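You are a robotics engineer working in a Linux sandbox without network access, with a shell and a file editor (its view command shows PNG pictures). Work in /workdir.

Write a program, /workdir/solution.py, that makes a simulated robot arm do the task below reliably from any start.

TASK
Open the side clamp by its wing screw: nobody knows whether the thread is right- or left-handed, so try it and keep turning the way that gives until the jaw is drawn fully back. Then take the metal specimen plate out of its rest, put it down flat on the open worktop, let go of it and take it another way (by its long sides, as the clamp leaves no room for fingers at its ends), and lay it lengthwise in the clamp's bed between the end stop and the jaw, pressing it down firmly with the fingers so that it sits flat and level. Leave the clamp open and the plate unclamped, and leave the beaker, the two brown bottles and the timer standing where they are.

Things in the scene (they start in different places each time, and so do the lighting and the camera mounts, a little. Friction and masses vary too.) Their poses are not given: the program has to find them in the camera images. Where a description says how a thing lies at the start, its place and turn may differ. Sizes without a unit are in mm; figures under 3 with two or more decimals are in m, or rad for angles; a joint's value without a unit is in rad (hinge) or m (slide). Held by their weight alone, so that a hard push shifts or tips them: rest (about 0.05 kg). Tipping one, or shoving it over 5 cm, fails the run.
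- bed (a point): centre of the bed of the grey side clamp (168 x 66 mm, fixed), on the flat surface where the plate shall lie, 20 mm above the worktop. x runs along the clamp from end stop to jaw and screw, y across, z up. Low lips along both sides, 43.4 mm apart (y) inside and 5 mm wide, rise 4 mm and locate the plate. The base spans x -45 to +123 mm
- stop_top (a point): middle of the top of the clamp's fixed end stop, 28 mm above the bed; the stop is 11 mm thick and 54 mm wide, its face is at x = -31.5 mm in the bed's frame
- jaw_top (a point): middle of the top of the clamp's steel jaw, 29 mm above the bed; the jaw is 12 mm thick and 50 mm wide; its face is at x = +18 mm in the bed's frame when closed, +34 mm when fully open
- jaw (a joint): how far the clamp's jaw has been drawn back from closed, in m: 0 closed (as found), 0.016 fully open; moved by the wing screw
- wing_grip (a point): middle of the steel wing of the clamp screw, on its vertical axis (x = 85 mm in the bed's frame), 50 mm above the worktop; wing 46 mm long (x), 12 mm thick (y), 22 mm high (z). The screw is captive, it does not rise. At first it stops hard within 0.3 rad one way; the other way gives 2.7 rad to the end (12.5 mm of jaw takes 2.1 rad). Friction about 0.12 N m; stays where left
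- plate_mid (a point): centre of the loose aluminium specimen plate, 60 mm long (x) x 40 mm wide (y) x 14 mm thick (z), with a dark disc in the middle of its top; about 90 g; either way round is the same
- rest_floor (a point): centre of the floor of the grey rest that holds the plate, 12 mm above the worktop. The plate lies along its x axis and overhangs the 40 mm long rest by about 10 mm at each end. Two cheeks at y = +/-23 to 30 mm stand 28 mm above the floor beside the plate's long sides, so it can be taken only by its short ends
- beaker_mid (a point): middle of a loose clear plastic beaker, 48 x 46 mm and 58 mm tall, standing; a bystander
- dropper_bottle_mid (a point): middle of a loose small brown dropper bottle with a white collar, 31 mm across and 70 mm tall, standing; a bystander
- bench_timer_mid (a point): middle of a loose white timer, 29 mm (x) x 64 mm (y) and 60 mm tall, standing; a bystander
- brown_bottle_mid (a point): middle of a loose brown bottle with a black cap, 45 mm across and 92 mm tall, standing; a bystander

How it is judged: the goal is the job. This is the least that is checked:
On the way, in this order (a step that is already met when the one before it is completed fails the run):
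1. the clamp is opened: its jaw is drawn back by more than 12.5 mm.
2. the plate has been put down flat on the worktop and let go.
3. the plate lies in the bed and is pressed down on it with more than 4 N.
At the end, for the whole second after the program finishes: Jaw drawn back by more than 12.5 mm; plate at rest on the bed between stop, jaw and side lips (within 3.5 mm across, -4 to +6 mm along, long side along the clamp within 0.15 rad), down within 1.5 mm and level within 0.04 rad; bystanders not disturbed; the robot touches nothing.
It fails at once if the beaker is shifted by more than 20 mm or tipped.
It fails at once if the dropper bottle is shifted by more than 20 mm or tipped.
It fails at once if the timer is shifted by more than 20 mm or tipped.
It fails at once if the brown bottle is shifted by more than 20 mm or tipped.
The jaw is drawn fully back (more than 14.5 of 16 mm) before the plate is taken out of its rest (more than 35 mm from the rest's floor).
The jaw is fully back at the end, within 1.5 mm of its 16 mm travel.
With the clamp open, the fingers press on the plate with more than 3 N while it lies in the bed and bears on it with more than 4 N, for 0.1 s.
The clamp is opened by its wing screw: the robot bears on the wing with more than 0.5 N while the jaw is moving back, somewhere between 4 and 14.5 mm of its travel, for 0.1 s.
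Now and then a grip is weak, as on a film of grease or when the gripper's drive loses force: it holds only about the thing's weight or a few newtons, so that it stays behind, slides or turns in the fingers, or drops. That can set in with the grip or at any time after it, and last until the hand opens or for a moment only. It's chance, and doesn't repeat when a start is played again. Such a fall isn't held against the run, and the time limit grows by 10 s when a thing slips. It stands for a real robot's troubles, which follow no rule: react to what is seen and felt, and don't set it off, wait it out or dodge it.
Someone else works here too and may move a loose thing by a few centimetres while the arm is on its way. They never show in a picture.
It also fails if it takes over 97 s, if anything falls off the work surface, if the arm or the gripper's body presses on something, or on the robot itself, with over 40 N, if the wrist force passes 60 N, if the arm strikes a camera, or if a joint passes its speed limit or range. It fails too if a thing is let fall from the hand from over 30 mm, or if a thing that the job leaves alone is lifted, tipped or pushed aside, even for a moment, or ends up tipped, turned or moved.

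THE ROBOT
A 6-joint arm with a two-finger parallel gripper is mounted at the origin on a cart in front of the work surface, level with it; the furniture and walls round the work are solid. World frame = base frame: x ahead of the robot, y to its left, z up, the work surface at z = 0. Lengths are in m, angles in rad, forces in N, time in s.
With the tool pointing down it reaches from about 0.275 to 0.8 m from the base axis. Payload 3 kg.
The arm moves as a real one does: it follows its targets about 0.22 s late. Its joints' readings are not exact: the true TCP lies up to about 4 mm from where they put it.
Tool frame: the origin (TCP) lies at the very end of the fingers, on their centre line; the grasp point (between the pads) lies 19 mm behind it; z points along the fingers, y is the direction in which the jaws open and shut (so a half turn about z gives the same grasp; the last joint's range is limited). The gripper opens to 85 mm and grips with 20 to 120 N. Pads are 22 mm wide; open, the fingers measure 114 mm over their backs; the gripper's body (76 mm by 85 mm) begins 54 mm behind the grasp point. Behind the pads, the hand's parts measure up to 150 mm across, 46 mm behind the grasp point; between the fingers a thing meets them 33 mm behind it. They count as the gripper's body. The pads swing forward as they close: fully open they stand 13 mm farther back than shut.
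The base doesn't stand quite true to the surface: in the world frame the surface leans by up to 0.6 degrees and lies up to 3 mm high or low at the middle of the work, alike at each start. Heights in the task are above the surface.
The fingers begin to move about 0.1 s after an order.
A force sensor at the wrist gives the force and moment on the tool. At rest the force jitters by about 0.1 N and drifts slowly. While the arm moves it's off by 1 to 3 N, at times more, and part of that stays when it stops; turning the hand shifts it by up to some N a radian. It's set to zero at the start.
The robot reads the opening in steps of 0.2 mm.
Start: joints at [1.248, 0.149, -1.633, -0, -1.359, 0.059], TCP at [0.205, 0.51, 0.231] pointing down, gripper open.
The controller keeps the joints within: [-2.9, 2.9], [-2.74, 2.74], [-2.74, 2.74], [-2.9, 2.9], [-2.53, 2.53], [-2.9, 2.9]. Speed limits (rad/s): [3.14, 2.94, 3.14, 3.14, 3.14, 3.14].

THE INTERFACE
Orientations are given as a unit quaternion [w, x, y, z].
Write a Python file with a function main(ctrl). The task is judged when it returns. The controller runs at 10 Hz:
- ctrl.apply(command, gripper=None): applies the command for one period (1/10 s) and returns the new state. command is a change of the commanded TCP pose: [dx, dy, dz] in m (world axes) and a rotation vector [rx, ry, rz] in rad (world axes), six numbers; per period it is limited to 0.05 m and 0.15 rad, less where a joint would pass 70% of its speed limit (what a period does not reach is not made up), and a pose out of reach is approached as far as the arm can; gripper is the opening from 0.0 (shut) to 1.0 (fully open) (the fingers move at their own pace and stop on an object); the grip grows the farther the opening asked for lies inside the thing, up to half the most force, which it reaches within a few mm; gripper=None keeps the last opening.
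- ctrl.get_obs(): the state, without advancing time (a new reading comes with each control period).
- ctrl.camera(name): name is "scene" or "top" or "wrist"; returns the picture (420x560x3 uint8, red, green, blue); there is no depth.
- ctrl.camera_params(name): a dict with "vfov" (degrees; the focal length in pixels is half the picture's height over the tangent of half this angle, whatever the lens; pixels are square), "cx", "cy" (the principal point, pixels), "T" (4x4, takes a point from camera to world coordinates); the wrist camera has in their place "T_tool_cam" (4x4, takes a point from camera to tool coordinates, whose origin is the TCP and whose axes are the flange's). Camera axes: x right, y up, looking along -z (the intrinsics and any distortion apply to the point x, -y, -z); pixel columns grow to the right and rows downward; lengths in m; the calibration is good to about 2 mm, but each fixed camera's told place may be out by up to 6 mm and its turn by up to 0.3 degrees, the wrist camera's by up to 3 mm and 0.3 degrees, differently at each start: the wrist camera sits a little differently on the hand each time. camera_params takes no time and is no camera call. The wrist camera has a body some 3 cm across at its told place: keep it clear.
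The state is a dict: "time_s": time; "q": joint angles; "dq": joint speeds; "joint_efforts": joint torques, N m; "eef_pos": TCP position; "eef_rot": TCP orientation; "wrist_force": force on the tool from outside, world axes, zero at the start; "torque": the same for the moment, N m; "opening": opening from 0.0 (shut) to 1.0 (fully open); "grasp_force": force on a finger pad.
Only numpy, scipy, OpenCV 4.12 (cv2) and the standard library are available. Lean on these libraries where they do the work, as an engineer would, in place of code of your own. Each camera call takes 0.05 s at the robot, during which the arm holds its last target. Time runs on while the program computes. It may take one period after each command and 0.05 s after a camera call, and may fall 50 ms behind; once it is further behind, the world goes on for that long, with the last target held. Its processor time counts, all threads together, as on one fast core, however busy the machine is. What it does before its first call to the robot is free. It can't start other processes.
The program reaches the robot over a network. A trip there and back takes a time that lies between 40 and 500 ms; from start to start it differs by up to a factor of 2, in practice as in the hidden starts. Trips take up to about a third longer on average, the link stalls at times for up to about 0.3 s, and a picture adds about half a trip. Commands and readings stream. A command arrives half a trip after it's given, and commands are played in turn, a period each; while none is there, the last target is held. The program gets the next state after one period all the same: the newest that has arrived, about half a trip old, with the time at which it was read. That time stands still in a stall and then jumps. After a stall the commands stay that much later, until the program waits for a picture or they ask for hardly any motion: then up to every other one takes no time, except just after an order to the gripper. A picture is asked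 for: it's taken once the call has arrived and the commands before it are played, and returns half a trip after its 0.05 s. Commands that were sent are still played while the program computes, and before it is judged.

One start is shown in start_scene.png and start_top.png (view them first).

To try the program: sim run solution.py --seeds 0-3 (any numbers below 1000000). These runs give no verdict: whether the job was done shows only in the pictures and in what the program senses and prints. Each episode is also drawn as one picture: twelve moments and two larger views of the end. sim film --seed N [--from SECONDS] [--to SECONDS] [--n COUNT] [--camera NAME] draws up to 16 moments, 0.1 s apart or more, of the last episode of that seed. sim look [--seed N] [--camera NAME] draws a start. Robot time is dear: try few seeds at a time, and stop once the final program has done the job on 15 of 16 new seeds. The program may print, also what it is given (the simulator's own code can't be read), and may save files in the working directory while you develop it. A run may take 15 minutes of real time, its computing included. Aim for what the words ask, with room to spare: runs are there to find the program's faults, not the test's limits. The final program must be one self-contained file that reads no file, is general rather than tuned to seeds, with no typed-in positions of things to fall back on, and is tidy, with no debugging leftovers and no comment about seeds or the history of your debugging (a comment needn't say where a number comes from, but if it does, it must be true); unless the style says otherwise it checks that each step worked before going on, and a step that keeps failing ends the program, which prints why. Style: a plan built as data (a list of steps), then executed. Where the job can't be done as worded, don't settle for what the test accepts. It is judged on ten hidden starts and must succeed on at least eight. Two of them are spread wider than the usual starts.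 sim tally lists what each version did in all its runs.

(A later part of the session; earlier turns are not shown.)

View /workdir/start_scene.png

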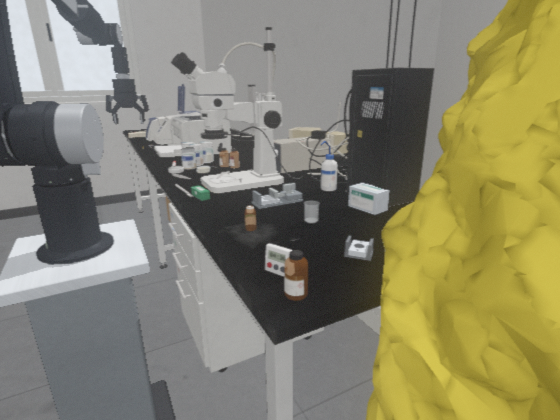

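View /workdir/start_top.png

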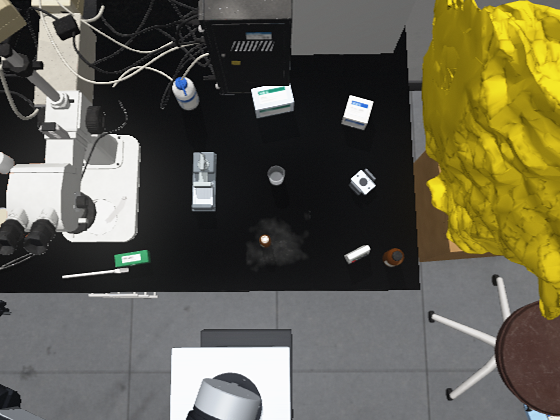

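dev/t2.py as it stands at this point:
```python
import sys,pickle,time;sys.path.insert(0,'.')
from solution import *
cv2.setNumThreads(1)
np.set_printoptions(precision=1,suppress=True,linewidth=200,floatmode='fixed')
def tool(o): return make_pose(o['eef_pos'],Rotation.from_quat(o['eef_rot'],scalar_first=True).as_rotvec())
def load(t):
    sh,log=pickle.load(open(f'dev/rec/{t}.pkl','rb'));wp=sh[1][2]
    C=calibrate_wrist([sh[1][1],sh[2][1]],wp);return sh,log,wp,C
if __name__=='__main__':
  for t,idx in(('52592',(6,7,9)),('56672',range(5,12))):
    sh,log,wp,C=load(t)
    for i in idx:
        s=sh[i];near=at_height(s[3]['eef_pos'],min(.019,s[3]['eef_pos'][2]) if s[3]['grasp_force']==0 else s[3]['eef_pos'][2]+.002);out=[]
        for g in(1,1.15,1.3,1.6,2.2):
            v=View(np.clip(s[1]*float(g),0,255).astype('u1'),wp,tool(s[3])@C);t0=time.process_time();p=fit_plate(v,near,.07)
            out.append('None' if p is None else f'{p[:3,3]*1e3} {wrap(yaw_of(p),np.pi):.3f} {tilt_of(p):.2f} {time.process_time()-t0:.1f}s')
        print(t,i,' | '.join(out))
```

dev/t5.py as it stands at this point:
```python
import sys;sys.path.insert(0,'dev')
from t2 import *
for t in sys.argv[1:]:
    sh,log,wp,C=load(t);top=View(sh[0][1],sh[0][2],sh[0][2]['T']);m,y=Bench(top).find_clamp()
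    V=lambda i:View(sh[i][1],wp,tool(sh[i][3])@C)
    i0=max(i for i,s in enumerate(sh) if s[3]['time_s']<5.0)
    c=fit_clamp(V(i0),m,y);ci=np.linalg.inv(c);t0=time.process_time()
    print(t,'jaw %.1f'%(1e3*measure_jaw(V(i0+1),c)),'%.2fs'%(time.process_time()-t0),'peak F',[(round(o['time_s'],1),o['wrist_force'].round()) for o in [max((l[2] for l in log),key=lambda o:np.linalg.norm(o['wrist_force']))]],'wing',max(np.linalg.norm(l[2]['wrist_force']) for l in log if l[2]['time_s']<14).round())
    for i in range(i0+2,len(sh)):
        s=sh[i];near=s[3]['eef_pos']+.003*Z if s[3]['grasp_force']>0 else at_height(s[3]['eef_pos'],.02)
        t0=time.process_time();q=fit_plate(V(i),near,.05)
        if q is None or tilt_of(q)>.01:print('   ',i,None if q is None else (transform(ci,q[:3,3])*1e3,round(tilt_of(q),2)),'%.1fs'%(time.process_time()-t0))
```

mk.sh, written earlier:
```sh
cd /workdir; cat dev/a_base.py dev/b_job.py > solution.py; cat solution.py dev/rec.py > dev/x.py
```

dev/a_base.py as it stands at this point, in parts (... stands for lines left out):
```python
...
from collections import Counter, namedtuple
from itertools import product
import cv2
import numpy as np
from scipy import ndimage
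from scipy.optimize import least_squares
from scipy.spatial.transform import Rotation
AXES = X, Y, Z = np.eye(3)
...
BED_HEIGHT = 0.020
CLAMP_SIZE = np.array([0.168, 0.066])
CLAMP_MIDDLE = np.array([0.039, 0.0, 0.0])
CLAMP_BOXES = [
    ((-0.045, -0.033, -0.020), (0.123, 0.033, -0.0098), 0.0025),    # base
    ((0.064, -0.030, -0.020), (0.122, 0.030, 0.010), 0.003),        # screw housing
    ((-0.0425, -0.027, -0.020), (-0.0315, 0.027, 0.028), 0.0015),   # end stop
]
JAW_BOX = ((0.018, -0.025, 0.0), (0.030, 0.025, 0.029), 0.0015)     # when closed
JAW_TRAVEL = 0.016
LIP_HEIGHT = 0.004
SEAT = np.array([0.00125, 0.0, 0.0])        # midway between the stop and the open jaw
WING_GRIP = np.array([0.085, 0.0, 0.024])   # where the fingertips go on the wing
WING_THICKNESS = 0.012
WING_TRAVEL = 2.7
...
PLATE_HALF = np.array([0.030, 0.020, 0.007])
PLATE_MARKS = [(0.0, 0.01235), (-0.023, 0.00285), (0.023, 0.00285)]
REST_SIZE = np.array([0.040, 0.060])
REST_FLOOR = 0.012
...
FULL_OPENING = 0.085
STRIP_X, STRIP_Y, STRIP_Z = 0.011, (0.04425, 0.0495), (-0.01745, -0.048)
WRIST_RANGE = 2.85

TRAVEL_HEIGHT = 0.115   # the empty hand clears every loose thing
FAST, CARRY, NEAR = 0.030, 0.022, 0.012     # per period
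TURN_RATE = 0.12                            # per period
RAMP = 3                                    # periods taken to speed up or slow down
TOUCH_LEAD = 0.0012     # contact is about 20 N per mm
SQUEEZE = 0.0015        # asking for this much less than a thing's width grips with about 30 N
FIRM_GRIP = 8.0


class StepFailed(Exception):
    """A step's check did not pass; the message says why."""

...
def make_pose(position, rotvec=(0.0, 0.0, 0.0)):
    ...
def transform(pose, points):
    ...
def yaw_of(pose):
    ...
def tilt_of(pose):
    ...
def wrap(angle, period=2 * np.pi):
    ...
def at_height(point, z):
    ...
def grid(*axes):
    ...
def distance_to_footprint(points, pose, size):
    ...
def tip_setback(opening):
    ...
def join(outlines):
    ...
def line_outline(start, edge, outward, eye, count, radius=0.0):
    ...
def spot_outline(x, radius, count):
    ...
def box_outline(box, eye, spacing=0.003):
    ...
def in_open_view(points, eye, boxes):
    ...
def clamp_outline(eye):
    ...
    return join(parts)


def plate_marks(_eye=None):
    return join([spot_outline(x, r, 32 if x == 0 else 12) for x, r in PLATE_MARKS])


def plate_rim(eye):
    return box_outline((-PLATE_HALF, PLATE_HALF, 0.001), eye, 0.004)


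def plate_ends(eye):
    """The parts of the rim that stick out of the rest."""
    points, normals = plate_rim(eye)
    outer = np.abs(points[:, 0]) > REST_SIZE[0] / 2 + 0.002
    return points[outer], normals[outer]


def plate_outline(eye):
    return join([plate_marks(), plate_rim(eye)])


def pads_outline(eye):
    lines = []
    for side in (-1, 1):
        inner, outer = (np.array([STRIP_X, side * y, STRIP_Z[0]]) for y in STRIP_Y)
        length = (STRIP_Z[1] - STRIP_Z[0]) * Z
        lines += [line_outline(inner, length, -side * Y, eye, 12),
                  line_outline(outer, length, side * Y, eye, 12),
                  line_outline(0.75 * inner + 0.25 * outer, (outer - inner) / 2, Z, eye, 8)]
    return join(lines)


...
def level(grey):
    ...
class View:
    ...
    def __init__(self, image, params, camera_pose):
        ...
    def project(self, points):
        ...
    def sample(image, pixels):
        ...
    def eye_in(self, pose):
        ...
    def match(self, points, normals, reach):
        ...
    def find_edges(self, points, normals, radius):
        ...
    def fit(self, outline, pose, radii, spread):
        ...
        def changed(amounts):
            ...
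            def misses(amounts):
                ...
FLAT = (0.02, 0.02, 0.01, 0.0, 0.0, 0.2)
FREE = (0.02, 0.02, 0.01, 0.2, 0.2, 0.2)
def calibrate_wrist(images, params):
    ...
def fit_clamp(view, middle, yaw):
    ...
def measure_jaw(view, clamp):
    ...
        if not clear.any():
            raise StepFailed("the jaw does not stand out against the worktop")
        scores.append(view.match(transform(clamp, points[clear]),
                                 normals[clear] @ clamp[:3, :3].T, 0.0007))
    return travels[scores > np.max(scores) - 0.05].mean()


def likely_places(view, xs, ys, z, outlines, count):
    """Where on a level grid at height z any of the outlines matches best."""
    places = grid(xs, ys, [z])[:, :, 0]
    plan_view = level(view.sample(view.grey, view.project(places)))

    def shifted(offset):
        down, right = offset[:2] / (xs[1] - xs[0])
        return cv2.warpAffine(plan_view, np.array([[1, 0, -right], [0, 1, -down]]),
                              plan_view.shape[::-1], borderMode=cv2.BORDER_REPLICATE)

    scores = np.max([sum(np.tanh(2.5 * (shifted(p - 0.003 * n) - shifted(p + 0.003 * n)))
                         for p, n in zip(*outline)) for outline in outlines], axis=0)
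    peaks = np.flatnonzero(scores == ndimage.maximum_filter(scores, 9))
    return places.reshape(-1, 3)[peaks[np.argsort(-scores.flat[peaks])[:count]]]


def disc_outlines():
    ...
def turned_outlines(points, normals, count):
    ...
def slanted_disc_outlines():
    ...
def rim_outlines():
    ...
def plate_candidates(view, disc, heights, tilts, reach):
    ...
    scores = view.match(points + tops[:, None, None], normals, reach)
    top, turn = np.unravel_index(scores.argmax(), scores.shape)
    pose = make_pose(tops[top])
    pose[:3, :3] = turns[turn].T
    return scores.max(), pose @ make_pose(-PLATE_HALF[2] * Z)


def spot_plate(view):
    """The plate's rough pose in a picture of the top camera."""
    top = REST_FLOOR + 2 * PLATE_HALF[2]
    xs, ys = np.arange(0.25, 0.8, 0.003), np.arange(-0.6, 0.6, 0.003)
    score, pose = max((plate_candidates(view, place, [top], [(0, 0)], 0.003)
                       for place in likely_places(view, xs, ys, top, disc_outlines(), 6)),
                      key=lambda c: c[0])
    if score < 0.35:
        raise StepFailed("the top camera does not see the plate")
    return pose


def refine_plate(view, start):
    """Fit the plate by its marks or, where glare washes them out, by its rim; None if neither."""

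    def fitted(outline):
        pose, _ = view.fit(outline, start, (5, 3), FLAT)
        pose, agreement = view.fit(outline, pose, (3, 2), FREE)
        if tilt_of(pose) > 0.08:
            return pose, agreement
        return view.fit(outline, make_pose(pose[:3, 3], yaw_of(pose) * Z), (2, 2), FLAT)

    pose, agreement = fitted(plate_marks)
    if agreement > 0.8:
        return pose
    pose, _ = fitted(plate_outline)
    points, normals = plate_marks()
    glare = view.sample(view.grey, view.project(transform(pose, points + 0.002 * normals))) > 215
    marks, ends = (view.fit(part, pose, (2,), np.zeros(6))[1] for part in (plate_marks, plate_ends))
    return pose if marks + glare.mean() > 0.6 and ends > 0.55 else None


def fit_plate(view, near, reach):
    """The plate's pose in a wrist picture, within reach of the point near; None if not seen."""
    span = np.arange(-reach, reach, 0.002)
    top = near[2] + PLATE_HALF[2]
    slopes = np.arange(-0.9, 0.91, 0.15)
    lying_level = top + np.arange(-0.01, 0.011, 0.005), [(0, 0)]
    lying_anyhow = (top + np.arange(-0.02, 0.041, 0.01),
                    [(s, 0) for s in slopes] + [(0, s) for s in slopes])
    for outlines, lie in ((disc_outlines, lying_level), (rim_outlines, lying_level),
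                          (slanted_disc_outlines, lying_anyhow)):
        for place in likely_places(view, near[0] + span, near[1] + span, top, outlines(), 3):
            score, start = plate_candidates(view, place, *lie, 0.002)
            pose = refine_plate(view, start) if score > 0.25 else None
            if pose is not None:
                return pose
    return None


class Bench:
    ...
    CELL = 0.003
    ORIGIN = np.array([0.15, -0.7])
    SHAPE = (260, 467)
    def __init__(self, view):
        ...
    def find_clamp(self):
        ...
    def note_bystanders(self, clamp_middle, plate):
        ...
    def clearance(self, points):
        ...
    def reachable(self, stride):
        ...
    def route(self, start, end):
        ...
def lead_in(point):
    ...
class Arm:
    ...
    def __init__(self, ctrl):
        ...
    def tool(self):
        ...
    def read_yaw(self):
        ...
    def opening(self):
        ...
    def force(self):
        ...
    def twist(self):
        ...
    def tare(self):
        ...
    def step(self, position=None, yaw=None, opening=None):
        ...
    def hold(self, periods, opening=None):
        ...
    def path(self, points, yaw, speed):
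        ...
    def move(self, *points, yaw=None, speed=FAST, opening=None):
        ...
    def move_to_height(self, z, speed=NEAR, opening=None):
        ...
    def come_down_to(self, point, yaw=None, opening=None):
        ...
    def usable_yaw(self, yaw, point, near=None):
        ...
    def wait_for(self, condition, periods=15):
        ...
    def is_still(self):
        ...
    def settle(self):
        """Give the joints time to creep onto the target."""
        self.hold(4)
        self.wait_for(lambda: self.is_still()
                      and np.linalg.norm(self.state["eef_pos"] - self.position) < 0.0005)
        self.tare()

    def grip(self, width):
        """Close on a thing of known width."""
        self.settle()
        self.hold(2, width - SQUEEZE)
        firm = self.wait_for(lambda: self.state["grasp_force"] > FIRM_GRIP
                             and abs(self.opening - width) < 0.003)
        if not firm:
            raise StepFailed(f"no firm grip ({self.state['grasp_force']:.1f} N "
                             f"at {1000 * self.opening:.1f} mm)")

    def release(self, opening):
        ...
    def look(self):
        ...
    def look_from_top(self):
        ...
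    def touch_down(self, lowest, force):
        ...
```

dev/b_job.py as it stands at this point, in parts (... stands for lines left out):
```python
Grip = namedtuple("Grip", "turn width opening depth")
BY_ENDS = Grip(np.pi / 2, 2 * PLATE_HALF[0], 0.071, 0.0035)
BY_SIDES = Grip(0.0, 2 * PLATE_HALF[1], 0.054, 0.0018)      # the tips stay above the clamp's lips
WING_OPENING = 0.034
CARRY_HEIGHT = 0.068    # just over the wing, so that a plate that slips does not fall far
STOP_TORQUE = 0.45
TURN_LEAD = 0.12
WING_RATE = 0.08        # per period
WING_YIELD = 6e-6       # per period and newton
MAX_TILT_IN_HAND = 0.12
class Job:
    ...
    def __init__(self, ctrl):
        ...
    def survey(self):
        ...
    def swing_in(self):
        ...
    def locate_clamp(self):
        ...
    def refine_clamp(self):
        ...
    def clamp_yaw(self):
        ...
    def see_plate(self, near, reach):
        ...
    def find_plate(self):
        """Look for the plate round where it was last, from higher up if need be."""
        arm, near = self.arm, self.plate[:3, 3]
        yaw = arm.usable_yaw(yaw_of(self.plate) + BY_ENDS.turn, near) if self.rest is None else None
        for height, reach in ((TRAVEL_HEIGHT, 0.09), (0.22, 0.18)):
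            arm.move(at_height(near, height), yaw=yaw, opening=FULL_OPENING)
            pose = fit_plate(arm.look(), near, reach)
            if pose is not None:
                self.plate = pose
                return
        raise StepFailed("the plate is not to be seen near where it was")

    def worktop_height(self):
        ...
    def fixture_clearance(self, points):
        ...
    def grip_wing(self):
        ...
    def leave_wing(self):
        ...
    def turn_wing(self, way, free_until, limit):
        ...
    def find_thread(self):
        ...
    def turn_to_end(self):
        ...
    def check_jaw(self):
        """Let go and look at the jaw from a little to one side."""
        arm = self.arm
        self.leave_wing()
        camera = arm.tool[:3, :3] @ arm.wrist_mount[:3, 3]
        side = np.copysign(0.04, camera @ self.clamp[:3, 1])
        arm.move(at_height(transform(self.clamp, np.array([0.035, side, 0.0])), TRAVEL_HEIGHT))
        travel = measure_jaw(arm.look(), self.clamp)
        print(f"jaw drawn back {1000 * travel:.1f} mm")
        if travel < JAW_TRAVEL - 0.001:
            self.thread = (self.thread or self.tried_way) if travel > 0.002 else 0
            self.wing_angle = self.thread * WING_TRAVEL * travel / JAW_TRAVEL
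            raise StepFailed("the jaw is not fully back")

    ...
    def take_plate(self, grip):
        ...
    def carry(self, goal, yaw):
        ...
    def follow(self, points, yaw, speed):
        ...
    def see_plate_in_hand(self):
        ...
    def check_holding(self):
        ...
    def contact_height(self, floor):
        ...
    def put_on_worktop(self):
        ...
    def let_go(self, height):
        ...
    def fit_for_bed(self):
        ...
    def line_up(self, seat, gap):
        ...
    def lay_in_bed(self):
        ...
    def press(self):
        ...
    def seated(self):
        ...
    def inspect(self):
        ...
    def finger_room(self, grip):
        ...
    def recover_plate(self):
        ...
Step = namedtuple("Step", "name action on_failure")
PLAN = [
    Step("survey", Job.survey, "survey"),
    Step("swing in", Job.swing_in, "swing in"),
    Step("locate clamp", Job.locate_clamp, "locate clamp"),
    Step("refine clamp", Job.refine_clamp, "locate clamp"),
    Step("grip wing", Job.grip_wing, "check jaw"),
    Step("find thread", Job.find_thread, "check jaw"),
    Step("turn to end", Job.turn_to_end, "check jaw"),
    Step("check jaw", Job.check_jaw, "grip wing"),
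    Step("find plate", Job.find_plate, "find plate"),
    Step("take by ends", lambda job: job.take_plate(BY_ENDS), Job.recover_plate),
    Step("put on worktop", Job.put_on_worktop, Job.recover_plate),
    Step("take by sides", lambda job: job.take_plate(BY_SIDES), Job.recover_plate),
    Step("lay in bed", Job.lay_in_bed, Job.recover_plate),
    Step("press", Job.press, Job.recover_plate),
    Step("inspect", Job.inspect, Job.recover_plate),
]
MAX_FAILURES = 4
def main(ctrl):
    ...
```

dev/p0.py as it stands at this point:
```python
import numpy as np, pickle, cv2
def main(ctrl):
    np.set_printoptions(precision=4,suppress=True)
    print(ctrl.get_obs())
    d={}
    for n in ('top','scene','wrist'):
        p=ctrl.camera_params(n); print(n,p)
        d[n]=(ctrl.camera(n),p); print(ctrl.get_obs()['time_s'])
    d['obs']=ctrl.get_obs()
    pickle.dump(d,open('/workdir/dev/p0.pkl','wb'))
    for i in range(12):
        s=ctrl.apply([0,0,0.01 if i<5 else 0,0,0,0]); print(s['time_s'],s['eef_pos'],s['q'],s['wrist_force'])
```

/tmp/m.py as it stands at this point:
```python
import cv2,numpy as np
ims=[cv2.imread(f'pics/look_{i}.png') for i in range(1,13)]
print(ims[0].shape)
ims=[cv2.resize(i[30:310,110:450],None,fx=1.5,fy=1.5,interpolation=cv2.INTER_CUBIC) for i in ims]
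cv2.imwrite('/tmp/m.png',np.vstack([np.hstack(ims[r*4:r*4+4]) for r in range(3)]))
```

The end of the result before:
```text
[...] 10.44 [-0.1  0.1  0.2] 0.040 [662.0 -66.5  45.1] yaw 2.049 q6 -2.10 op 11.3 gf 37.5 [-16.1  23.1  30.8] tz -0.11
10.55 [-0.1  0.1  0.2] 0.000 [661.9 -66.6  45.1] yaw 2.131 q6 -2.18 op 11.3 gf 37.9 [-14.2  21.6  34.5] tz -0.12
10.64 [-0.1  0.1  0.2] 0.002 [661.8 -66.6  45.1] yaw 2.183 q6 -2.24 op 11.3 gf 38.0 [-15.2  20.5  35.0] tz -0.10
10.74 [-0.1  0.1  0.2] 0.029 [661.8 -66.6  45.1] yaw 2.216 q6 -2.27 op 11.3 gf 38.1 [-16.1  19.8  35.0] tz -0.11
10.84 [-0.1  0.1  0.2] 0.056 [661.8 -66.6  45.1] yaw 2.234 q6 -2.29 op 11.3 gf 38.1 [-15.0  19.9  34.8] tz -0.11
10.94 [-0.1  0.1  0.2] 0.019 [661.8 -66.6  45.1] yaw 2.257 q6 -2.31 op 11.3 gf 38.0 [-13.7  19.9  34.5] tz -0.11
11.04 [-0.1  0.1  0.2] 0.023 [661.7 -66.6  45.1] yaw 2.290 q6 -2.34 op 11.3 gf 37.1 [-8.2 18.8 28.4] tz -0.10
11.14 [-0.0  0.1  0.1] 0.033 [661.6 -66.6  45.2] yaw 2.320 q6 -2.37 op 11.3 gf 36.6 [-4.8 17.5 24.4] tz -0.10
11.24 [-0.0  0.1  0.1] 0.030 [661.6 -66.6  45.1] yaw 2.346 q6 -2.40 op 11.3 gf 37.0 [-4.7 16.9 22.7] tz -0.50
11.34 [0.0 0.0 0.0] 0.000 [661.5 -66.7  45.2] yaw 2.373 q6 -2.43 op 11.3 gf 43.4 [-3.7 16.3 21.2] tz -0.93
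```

```bash
cd /workdir; cat > dev/t6.py <<'E'
import sys;sys.path.insert(0,'dev')
from t2 import *
ims=[]
for t,i,g in(('52592',7,1.15),('52592',7,1.3),('52592',7,1.6),('56672',6,2.2)):
    sh,log,wp,C=load(t);s=sh[i];near=at_height(s[3]['eef_pos'],.019)
    v=View(np.clip(s[1]*float(g),0,255).astype('u1'),wp,tool(s[3])@C);im=cv2.resize(v.image[150:350,200:420,::-1],None,fx=2,fy=2)
    span=np.arange(-.07,.07,.002);top=near[2]+.007
    for ol in(disc_outlines,rim_outlines):
      for k,place in enumerate(likely_places(v,near[0]+span,near[1]+span,top,ol(),3)):
        sc,st=plate_candidates(v,place,top+np.arange(-.01,.011,.005),[(0,0)],.002)
        p,a=v.fit(plate_outline,st,(5,3),FLAT);p,a=v.fit(plate_outline,p,(3,2),FREE)
        print(t,g,ol.__name__,k,(place-near)*1e3,'%.2f'%sc,'%.2f'%yaw_of(st),(p[:3,3]-near)*1e3,'%.2f'%tilt_of(p),[round(v.fit(part,p,(2,),np.zeros(6))[1],2) for part in(plate_marks,plate_ends)])
        if k==0 and ol is rim_outlines:
            for u in v.project(transform(p,plate_outline(v.eye_in(p))[0])):cv2.circle(im,tuple(((u-[200,150])*2).round().astype(int)),1,(0,0,255),-1)
    ims.append(im)
cv2.imwrite('/tmp/m.png',np.hstack(ims))
E
OMP_NUM_THREADS=1 python3 dev/t6.py
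```

View /tmp/m.png

```text
52592 1.15 disc_outlines 0 [-44.0   0.0   7.0] 0.25 0.49 [-36.3   7.1  15.4] 0.09 [np.float64(0.21), np.float64(0.0)]
52592 1.15 disc_outlines 1 [ 24.0 -32.0   7.0] 0.22 3.01 [ 22.3 -46.4 -22.0] 0.04 [np.float64(0.11), np.float64(0.03)]
52592 1.15 disc_outlines 2 [-40.0 -34.0   7.0] 0.24 3.01 [-32.1 -23.1  18.6] 0.09 [np.float64(0.2), np.float64(0.06)]
52592 1.15 rim_outlines 0 [-2.0  2.0  7.0] 0.36 2.52 [ 0.9  7.8 14.2] 0.00 [np.float64(0.07), np.float64(0.38)]
52592 1.15 rim_outlines 1 [ -8.0 -16.0   7.0] 0.19 2.73 [-11.1 -14.5   2.0] 0.02 [np.float64(0.09), np.float64(0.38)]
52592 1.15 rim_outlines 2 [ 26.0 -68.0   7.0] 0.23 1.12 [ 25.3 -67.0   4.1] 0.11 [np.float64(0.11), np.float64(0.12)]
52592 1.3 disc_outlines 0 [-44.0   0.0   7.0] 0.26 1.89 [-42.0   4.4   8.5] 0.08 [np.float64(0.18), np.float64(0.03)]
52592 1.3 disc_outlines 1 [ 26.0 -30.0   7.0] 0.21 0.00 [ 25.8 -33.1  -2.9] 0.02 [np.float64(0.14), np.float64(0.0)]
52592 1.3 disc_outlines 2 [-40.0 -34.0   7.0] 0.27 3.01 [-40.2 -34.8   1.3] 0.16 [np.float64(0.27), np.float64(0.0)]
52592 1.3 rim_outlines 0 [-2.0 10.0  7.0] 0.23 0.77 [-1.3  9.8  3.0] 0.03 [np.float64(0.02), np.float64(0.19)]
52592 1.3 rim_outlines 1 [ -8.0 -16.0   7.0] 0.16 2.73 [-15.4 -28.7 -19.2] 0.10 [np.float64(0.12), np.float64(0.16)]
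52592 1.3 rim_outlines 2 [ 26.0 -68.0   7.0] 0.23 1.12 [ 25.3 -64.7   7.2] 0.13 [np.float64(0.11), np.float64(0.09)]
52592 1.6 disc_outlines 0 [-44.0   0.0   7.0] 0.28 0.35 [-38.0   5.6  10.6] 0.37 [np.float64(0.16), np.float64(0.04)]
52592 1.6 disc_outlines 1 [-40.0 -34.0   7.0] 0.27 3.01 [-38.0 -31.9   6.1] 0.20 [np.float64(0.27), np.float64(0.0)]
52592 1.6 disc_outlines 2 [ 26.0 -30.0   7.0] 0.21 0.00 [ 26.4 -32.2  -1.0] 0.11 [np.float64(0.12), np.float64(0.0)]
52592 1.6 rim_outlines 0 [-2.0  2.0  7.0] 0.17 2.52 [-0.3  0.9  2.5] 0.01 [np.float64(0.0), np.float64(0.94)]
52592 1.6 rim_outlines 1 [ -8.0 -16.0   7.0] 0.15 1.96 [ -3.6 -13.2  10.3] 0.15 [np.float64(0.07), np.float64(0.16)]
52592 1.6 rim_outlines 2 [-12.0  -4.0   7.0] 0.16 1.26 [-10.9  -5.9  -6.4] 0.11 [np.float64(0.07), np.float64(0.19)]
56672 2.2 disc_outlines 0 [ 54.0 -28.0   7.0] 0.23 0.98 [ 61.3 -24.1 -15.6] 0.02 [np.float64(0.18), np.float64(0.19)]
56672 2.2 disc_outlines 1 [ 36.0 -18.0   7.0] 0.23 1.68 [ 33.7 -22.8   7.9] 0.16 [np.float64(0.25), np.float64(0.03)]
56672 2.2 disc_outlines 2 [38.0 22.0  7.0] 0.28 2.52 [36.9 17.8  1.5] 0.02 [np.float64(0.12), np.float64(0.22)]
56672 2.2 rim_outlines 0 [ 6.0 14.0  7.0] 0.21 2.59 [ 4.1 11.5  7.6] 0.18 [np.float64(0.0), np.float64(0.34)]
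56672 2.2 rim_outlines 1 [-4.0 -2.0  7.0] 0.17 0.42 [ -2.2 -12.2  23.4] 0.20 [np.float64(0.0), np.float64(0.12)]
56672 2.2 rim_outlines 2 [-6.0 10.0  7.0] 0.19 1.12 [-3.8  4.6 12.9] 0.28 [np.float64(0.0), np.float64(0.41)]
```

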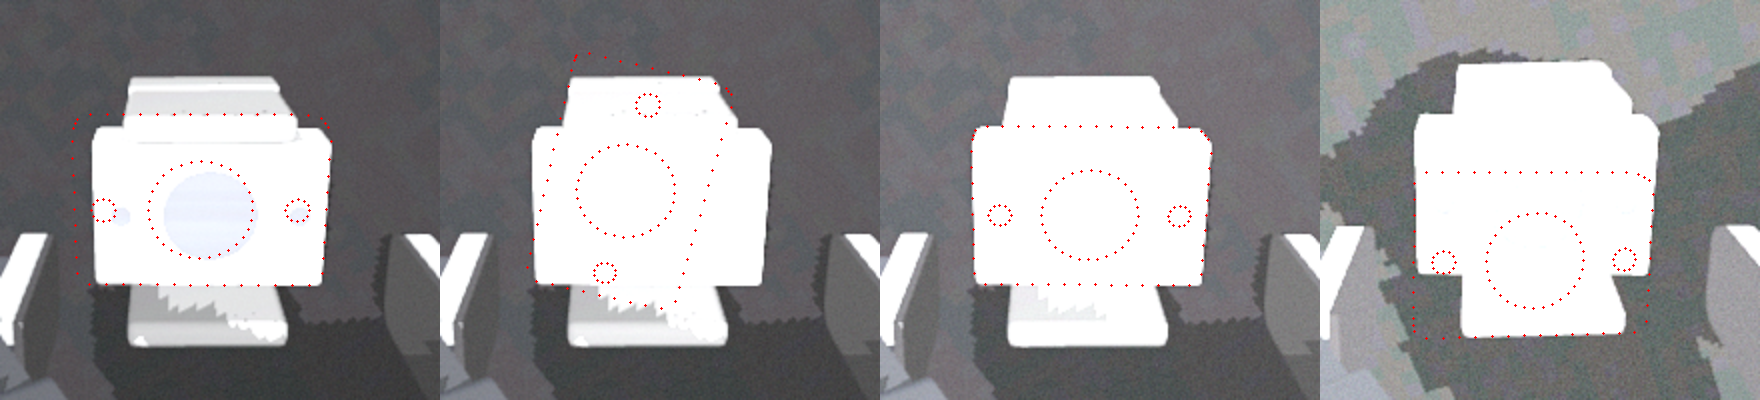

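```bash
cd /workdir; python3 - <<'E'
s=open('dev/a_base.py').read()
def rep(a,b):
    global s
    assert s.count(a)==1,(s.count(a),a); s=s.replace(a,b)
def between(a,b,new):
    global s
    i=s.index(a);j=s.index(b,i);s=s[:i]+new+s[j:]
between('def plate_rim','def pads_outline','''def plate_ends(eye):
    """The parts of the plate's rim that stick out of the rest."""
    points, normals = box_outline((-PLATE_HALF, PLATE_HALF, 0.001), eye, 0.0035)
    outer = np.abs(points[:, 0]) > REST_SIZE[0] / 2 + 0.001
    return points[outer], normals[outer]


def plate_outline(eye):
    return join([plate_marks(), plate_ends(eye)])


''')
between('def likely_places','def spot_plate','''def likely_places(view, xs, ys, z, halves, count):
    """Where on a level grid at height z a centrally symmetric outline matches best.

    halves holds one half of each outline to try; a point counts only with its opposite.
    """
    places = grid(xs, ys, [z])[:, :, 0]
    plan_view = level(view.sample(view.grey, view.project(places)))

    def shifted(offset):
        down, right = offset[:2] / (xs[1] - xs[0])
        return cv2.warpAffine(plan_view, np.array([[1, 0, -right], [0, 1, -down]]),
                              plan_view.shape[::-1], borderMode=cv2.BORDER_REPLICATE)

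    def contrast(point, normal):
        return shifted(point - 0.003 * normal) - shifted(point + 0.003 * normal)

    scores = np.max([sum(np.tanh(2.5 * np.minimum(contrast(p, n), contrast(-p, -n)))
                         for p, n in zip(*half)) for half in halves], axis=0)
    scores = cv2.blur(scores, (3, 3))
    peaks = np.flatnonzero(scores == ndimage.maximum_filter(scores, 9))
    return places.reshape(-1, 3)[peaks[np.argsort(-scores.flat[peaks])[:count]]]


def turned_copies(points, normals, count):
    turns = Rotation.from_rotvec(np.outer(np.linspace(0, np.pi, count, endpoint=False), Z))
    return [(turn.apply(points), turn.apply(normals)) for turn in turns]


def level_disc():
    points, normals = spot_outline(*PLATE_MARKS[0], 16)
    return [(points[:8], normals[:8])]


def slanted_discs():
    points, normals = level_disc()[0]
    return [half for squash in (0.5, 0.75, 1.1)
            for half in turned_copies(points * [squash, 1, 1], normals, 8)]


def level_ends():
    x, y = PLATE_HALF[:2]
    points = [x * X + along * y * Y for along in (-0.8, -0.3, 0.3, 0.8)]
    points += [along * x * X + side * y * Y for along in (0.77, 0.9) for side in (-1, 1)]
    return turned_copies(np.array(points), np.array([X] * 4 + [-Y, Y] * 2), 24)


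def best_lie(view, place, outline, heights, tilts, reach):
    """The best-matching plate pose, with its score, whose top lies on the ray through place."""
    angles = np.array([(yaw, *tilt) for yaw in np.arange(0, np.pi, 0.07) for tilt in tilts])
    turns = Rotation.from_euler("ZYX", angles).as_matrix().transpose(0, 2, 1)
    points, normals = outline(Z)
    points, normals = (points[::2] - PLATE_HALF[2] * Z) @ turns, normals[::2] @ turns
    ray = (place - view.eye) / (place - view.eye)[2]
    tops = view.eye + np.outer(np.asarray(heights) - view.eye[2], ray)
    scores = view.match(points + tops[:, None, None], normals, reach)
    top, turn = np.unravel_index(scores.argmax(), scores.shape)
    pose = make_pose(tops[top])
    pose[:3, :3] = turns[turn].T
    return scores.max(), pose @ make_pose(-PLATE_HALF[2] * Z)


''')
rep("plate_candidates(view, place, [top], [(0, 0)], 0.003)","best_lie(view, place, plate_outline, [top], [(0, 0)], 0.003)")
rep("top, disc_outlines(), 6)","top, level_disc(), 6)")
between('    for outlines, lie in','            if pose is not None:\n                return pose\n    return None','''    for halves, outline, lie in ((level_disc, plate_marks, lying_level),
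                                 (level_ends, plate_ends, lying_level),
                                 (slanted_discs, plate_marks, lying_anyhow)):
        for place in likely_places(view, near[0] + span, near[1] + span, top, halves(), 2):
            score, start = best_lie(view, place, outline, *lie, 0.002)
            pose = refine_plate(view, start) if score > 0.4 else None
''')
rep("by its rim; None","by its ends; None")
rep('''    def grip(self, width):
        """Close on a thing of known width."""''','''    def grip(self, width):
        """Close on a thing of known width, lightly enough for it to slide rather than jam."""''')
rep("SQUEEZE = 0.0015        # asking for this much less than a thing's width grips with about 30 N","SQUEEZE = 0.0012        # asking for this much less than a thing's width grips with some 20 N")
open('dev/a_base.py','w').write(s)
s=open('dev/b_job.py').read()
rep("if travel < JAW_TRAVEL - 0.001:","if travel < JAW_TRAVEL - 0.0012:")
open('dev/b_job.py','w').write(s)
E
sh dev/mk.sh; OMP_NUM_THREADS=1 python3 dev/t2.py;OMP_NUM_THREADS=1 python3 dev/t5.py 52592 56672 66792 52881 94870 68777; cat > dev/t7.py <<'E'
import sys;sys.path.insert(0,'dev')
from t2 import *
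p=pickle.load(open('dev/p0.pkl','rb'))['top'][1]
for i in range(1,13):
    im=cv2.imread(f'pics/look_{i}.png')[...,::-1].copy();v=View(im,p,p['T']);top=.026;xs, ys = np.arange(0.25, 0.8, 0.003), np.arange(-0.6, 0.6, 0.003)
    r=[best_lie(v, pl, plate_outline, [top], [(0, 0)], 0.003) for pl in likely_places(v, xs, ys, top, level_disc(), 6)]
    print(i-1,[round(float(x[0]),2) for x in r],r[0][1][:2,3]*1e3,round(wrap(yaw_of(r[0][1]),np.pi),2),np.round(Bench(v).find_clamp()[1],2))
E
python3 dev/t7.py
```

```text
52592 6 [ 565.5 -318.4   21.4] -0.627 0.00 0.1s | [ 565.6 -318.2   22.1] -0.627 0.00 0.2s | [ 565.6 -318.2   22.1] -0.627 0.00 0.3s | [ 565.7 -318.2   22.3] -0.627 0.00 0.3s | [ 565.8 -318.0   22.4] -0.623 0.00 0.3s
52592 7 [ 565.5 -318.0   20.8] -0.626 0.00 0.1s | [ 565.3 -318.4   20.0] -0.629 0.00 0.3s | [ 565.6 -317.7   21.5] -0.631 0.00 0.4s | [ 565.6 -317.7   21.6] -0.630 0.00 0.5s | [ 565.7 -317.6   21.9] -0.631 0.00 0.5s
52592 9 [ 565.6 -318.7   22.4] -0.628 0.00 0.1s | [ 565.6 -318.7   22.5] -0.628 0.00 0.1s | [ 565.6 -318.7   22.7] -0.629 0.00 0.1s | [ 565.4 -319.0   21.8] -0.633 0.00 0.1s | [ 565.4 -319.2   19.2] -0.631 0.00 0.3s
56672 5 [552.0  34.9  21.2] -0.337 0.00 0.1s | [552.0  34.9  21.2] -0.337 0.00 0.1s | [552.0  35.0  21.1] -0.337 0.00 0.1s | [552.0  34.9  21.6] -0.340 0.00 0.1s | [551.9  34.3  23.1] -0.338 0.00 0.5s
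56672 6 [551.5  34.2  21.2] -0.338 0.00 0.1s | [551.5  34.2  21.2] -0.338 0.00 0.1s | [551.5  34.2  21.2] -0.338 0.00 0.1s | [551.5  34.2  21.1] -0.337 0.00 0.1s | [551.5  33.8  22.3] -0.338 0.00 0.6s
56672 7 [519.0 -97.3  32.4] 0.079 0.00 0.1s | [519.0 -97.3  32.4] 0.079 0.00 0.1s | [519.0 -97.3  32.3] 0.079 0.00 0.1s | [518.9 -97.2  32.2] 0.079 0.00 0.1s | [519.0 -97.5  32.9] 0.079 0.00 0.7s
56672 8 [519.2 -97.4   9.1] 0.083 0.00 0.1s | [519.2 -97.4   9.1] 0.083 0.00 0.1s | [519.1 -97.4   9.1] 0.083 0.00 0.1s | [519.0 -97.4   9.0] 0.082 0.00 0.1s | [519.5 -97.2  10.3] 0.081 0.00 0.7s
56672 9 [519.1 -97.4   9.2] 0.080 0.00 0.1s | [519.1 -97.4   9.2] 0.080 0.00 0.1s | [519.0 -97.4   9.1] 0.080 0.00 0.1s | [519.1 -97.4   9.3] 0.079 0.00 0.1s | [519.3 -97.3   9.7] 0.079 0.00 1.0s
56672 10 [ 453.1 -307.6   66.5] 0.080 0.00 0.1s | [ 453.1 -307.6   66.6] 0.080 0.00 0.1s | [ 453.1 -307.6   66.5] 0.080 0.00 0.1s | [ 453.1 -307.6   66.5] 0.080 0.00 0.1s | [ 453.0 -307.6   66.5] 0.080 0.00 0.1s
56672 11 [ 453.0 -308.4   29.0] 0.082 0.00 0.1s | [ 453.0 -308.4   29.0] 0.082 0.00 0.1s | [ 453.0 -308.4   29.0] 0.082 0.00 0.1s | [ 453.0 -308.5   29.0] 0.082 0.00 0.1s | [ 452.9 -308.5   28.8] 0.082 0.00 0.1s
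52592 jaw 16.0 0.28s peak F [(10.7, array([-18.0,  16.0,  23.0]))] wing 33.0
56672 jaw 16.2 0.33s peak F [(35.1, array([-3.0,  4.0, 27.0]))] wing 18.0
66792 jaw 16.4 0.34s peak F [(10.1, array([-16.0,  25.0,  32.0]))] wing 43.0
    15 (array([ 8.4,  1.6, 22.6]), np.float64(0.53)) 1.1s
    16 (array([-1.1, -2.3, 41.0]), np.float64(0.49)) 1.5s
    17 (array([ 2.3,  0.6, 45.1]), np.float64(0.49)) 1.4s
    18 (array([ 3.0,  1.3, 45.6]), np.float64(0.49)) 1.2s
52881 jaw 16.3 0.26s peak F [(9.9, array([-12.0,   3.0,  27.0]))] wing 29.0
    15 (array([ 7.0, -1.5, 23.8]), np.float64(0.47)) 1.4s
    16 (array([ 61.9, 135.7,  17.0]), np.float64(0.43)) 0.9s
    29 (array([ 7.2, -2.8, 23.7]), np.float64(0.46)) 1.5s
    30 (array([ 62.0, 136.9,  17.0]), np.float64(0.42)) 0.9s
94870 jaw 16.2 0.29s peak F [(43.6, array([-3.0, -1.0, 20.0]))] wing 17.0
    18 (array([ 6.9,  2.2, 21.7]), np.float64(0.52)) 1.3s
    19 (array([-0.0, -2.1, 42.2]), np.float64(0.49)) 1.2s
    20 (array([ 0.0, -2.1, 41.9]), np.float64(0.49)) 1.2s
    21 (array([ 2.9, -1.1, 45.6]), np.float64(0.49)) 1.1s
    22 (array([ 3.4,  1.3, 46.4]), np.float64(0.49)) 1.3s
68777 jaw 16.2 0.30s peak F [(42.0, array([-3.0,  1.0, 19.0]))] wing 13.0
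0 [0.98, 0.41, 0.5, 0.3, 0.33, 0.28] [ 499.0 -294.0] 0.56 -0.44
1 [0.99, 0.53, 0.45, 0.39, 0.26, 0.31] [526.0 192.0] -0.27 0.43
2 [0.99, 0.58, 0.38, 0.43, 0.37, 0.35] [ 592.0 -303.0] -0.62 -0.34
3 [0.95, 0.42, 0.47, 0.27, 0.33, 0.4] [571.0  39.0] -0.27 0.09
4 [0.94, 0.57, 0.36, 0.51, 0.31, 0.23] [ 487.0 -369.0] -0.76 -0.35
5 [0.95, 0.5, 0.38, 0.28, 0.36, 0.37] [478.0 177.0] -0.48 -0.18
6 [0.98, 0.41, 0.43, 0.44, 0.33, 0.26] [ 649.0 -174.0] -0.41 -0.12
7 [0.93, 0.4, 0.62, 0.28, 0.32, 0.39] [562.0 201.0] 0.21 -0.23
8 [0.94, 0.54, 0.34, 0.28, 0.34, 0.34] [ 463.0 -318.0] -0.27 0.29
9 [0.94, 0.46, 0.43, 0.4, 0.36, 0.28] [442.0 153.0] 1.05 0.24
10 [0.91, 0.41, 0.44, 0.26, 0.36, 0.36] [ 523.0 -306.0] 0.56 -0.29
11 [0.99, 0.48, 0.42, 0.25, 0.32, 0.31] [ 571.0 -210.0] -0.48 -0.44
```

```bash
cd /workdir; sed -i 's/if score < 0.35:/if score < 0.65:/' dev/a_base.py; sh dev/mk.sh; sim run dev/x.py --seeds 1; sim run dev/x.py --seeds 4-5
```

```text
seed 1: ran (72.33 s, 0.2 s of it while the program computed)
  peaks (forces smoothed over 0.04 s; joint_speed as a share of its limit): {'wrist_N': 12.15, 'joint_speed': 0.39}
  printed:
      0.0 s  survey: done
      3.6 s  swing in: done
      4.7 s  locate clamp: done
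      6.1 s  refine clamp: done
      9.7 s  grip wing: done
     10.4 s  find thread: done
     22.7 s  turn to end: done
    jaw drawn back 16.4 mm
     24.9 s  check jaw: done
     27.6 s  find plate: done
     33.0 s  take by ends: done
     43.0 s  put on worktop: done
     50.0 s  take by sides: done
    bed felt +0.9 mm from where it was seen
     63.4 s  lay in bed: done
    pressed with 12 N, top +0.2 mm from its seated height
     69.4 s  press: done
    plate in the bed's frame (mm): [0.8 0.5 1.1]
     70.9 s  inspect: done
    job done
    tag 97579
seed 1 drawn, picture: /workdir/pics/film_10_1.png
1 run
seed 4: ran (62.92 s, 0.24 s of it while the program computed)
  peaks (forces smoothed over 0.04 s; joint_speed as a share of its limit): {'wrist_N': 10.01, 'joint_speed': 0.35}
  printed:
      0.0 s  survey: done
      3.0 s  swing in: done
      4.2 s  locate clamp: done
      5.4 s  refine clamp: done
      9.0 s  grip wing: done
     10.6 s  find thread: done
     14.3 s  turn to end: done
    jaw drawn back 15.8 mm
     16.4 s  check jaw: done
     18.9 s  find plate: done
     24.2 s  take by ends: done
     34.1 s  put on worktop: done
     41.0 s  take by sides: done
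    bed felt +0.7 mm from where it was seen
     53.9 s  lay in bed: done
    pressed with 9 N, top +0.3 mm from its seated height
     60.0 s  press: done
    plate in the bed's frame (mm): [1.2 0.3 0.9]
     61.5 s  inspect: done
    job done
    tag 66792
seed 5: ran (66.05 s, 0.12 s of it while the program computed)
  peaks (forces smoothed over 0.04 s; joint_speed as a share of its limit): {'wrist_N': 13.13, 'joint_speed': 0.35}
  printed:
      0.0 s  survey: done
      3.9 s  swing in: done
      5.0 s  locate clamp: done
      6.3 s  refine clamp: done
     10.0 s  grip wing: done
     12.0 s  find thread: done
     16.0 s  turn to end: done
    jaw drawn back 16.3 mm
     18.1 s  check jaw: done
     21.2 s  find plate: done
     26.6 s  take by ends: done
     35.6 s  put on worktop: done
     42.6 s  take by sides: done
    bed felt +0.5 mm from where it was seen
     56.9 s  lay in bed: done
    pressed with 10 N, top +0.2 mm from its seated height
     63.2 s  press: done
    plate in the bed's frame (mm): [0.5 0.  0.8]
     64.7 s  inspect: done
    job done
    tag 52881
seed 4 drawn, picture: /workdir/pics/film_12_4.png
seed 5 drawn, picture: /workdir/pics/film_12_5.png
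2 run
```

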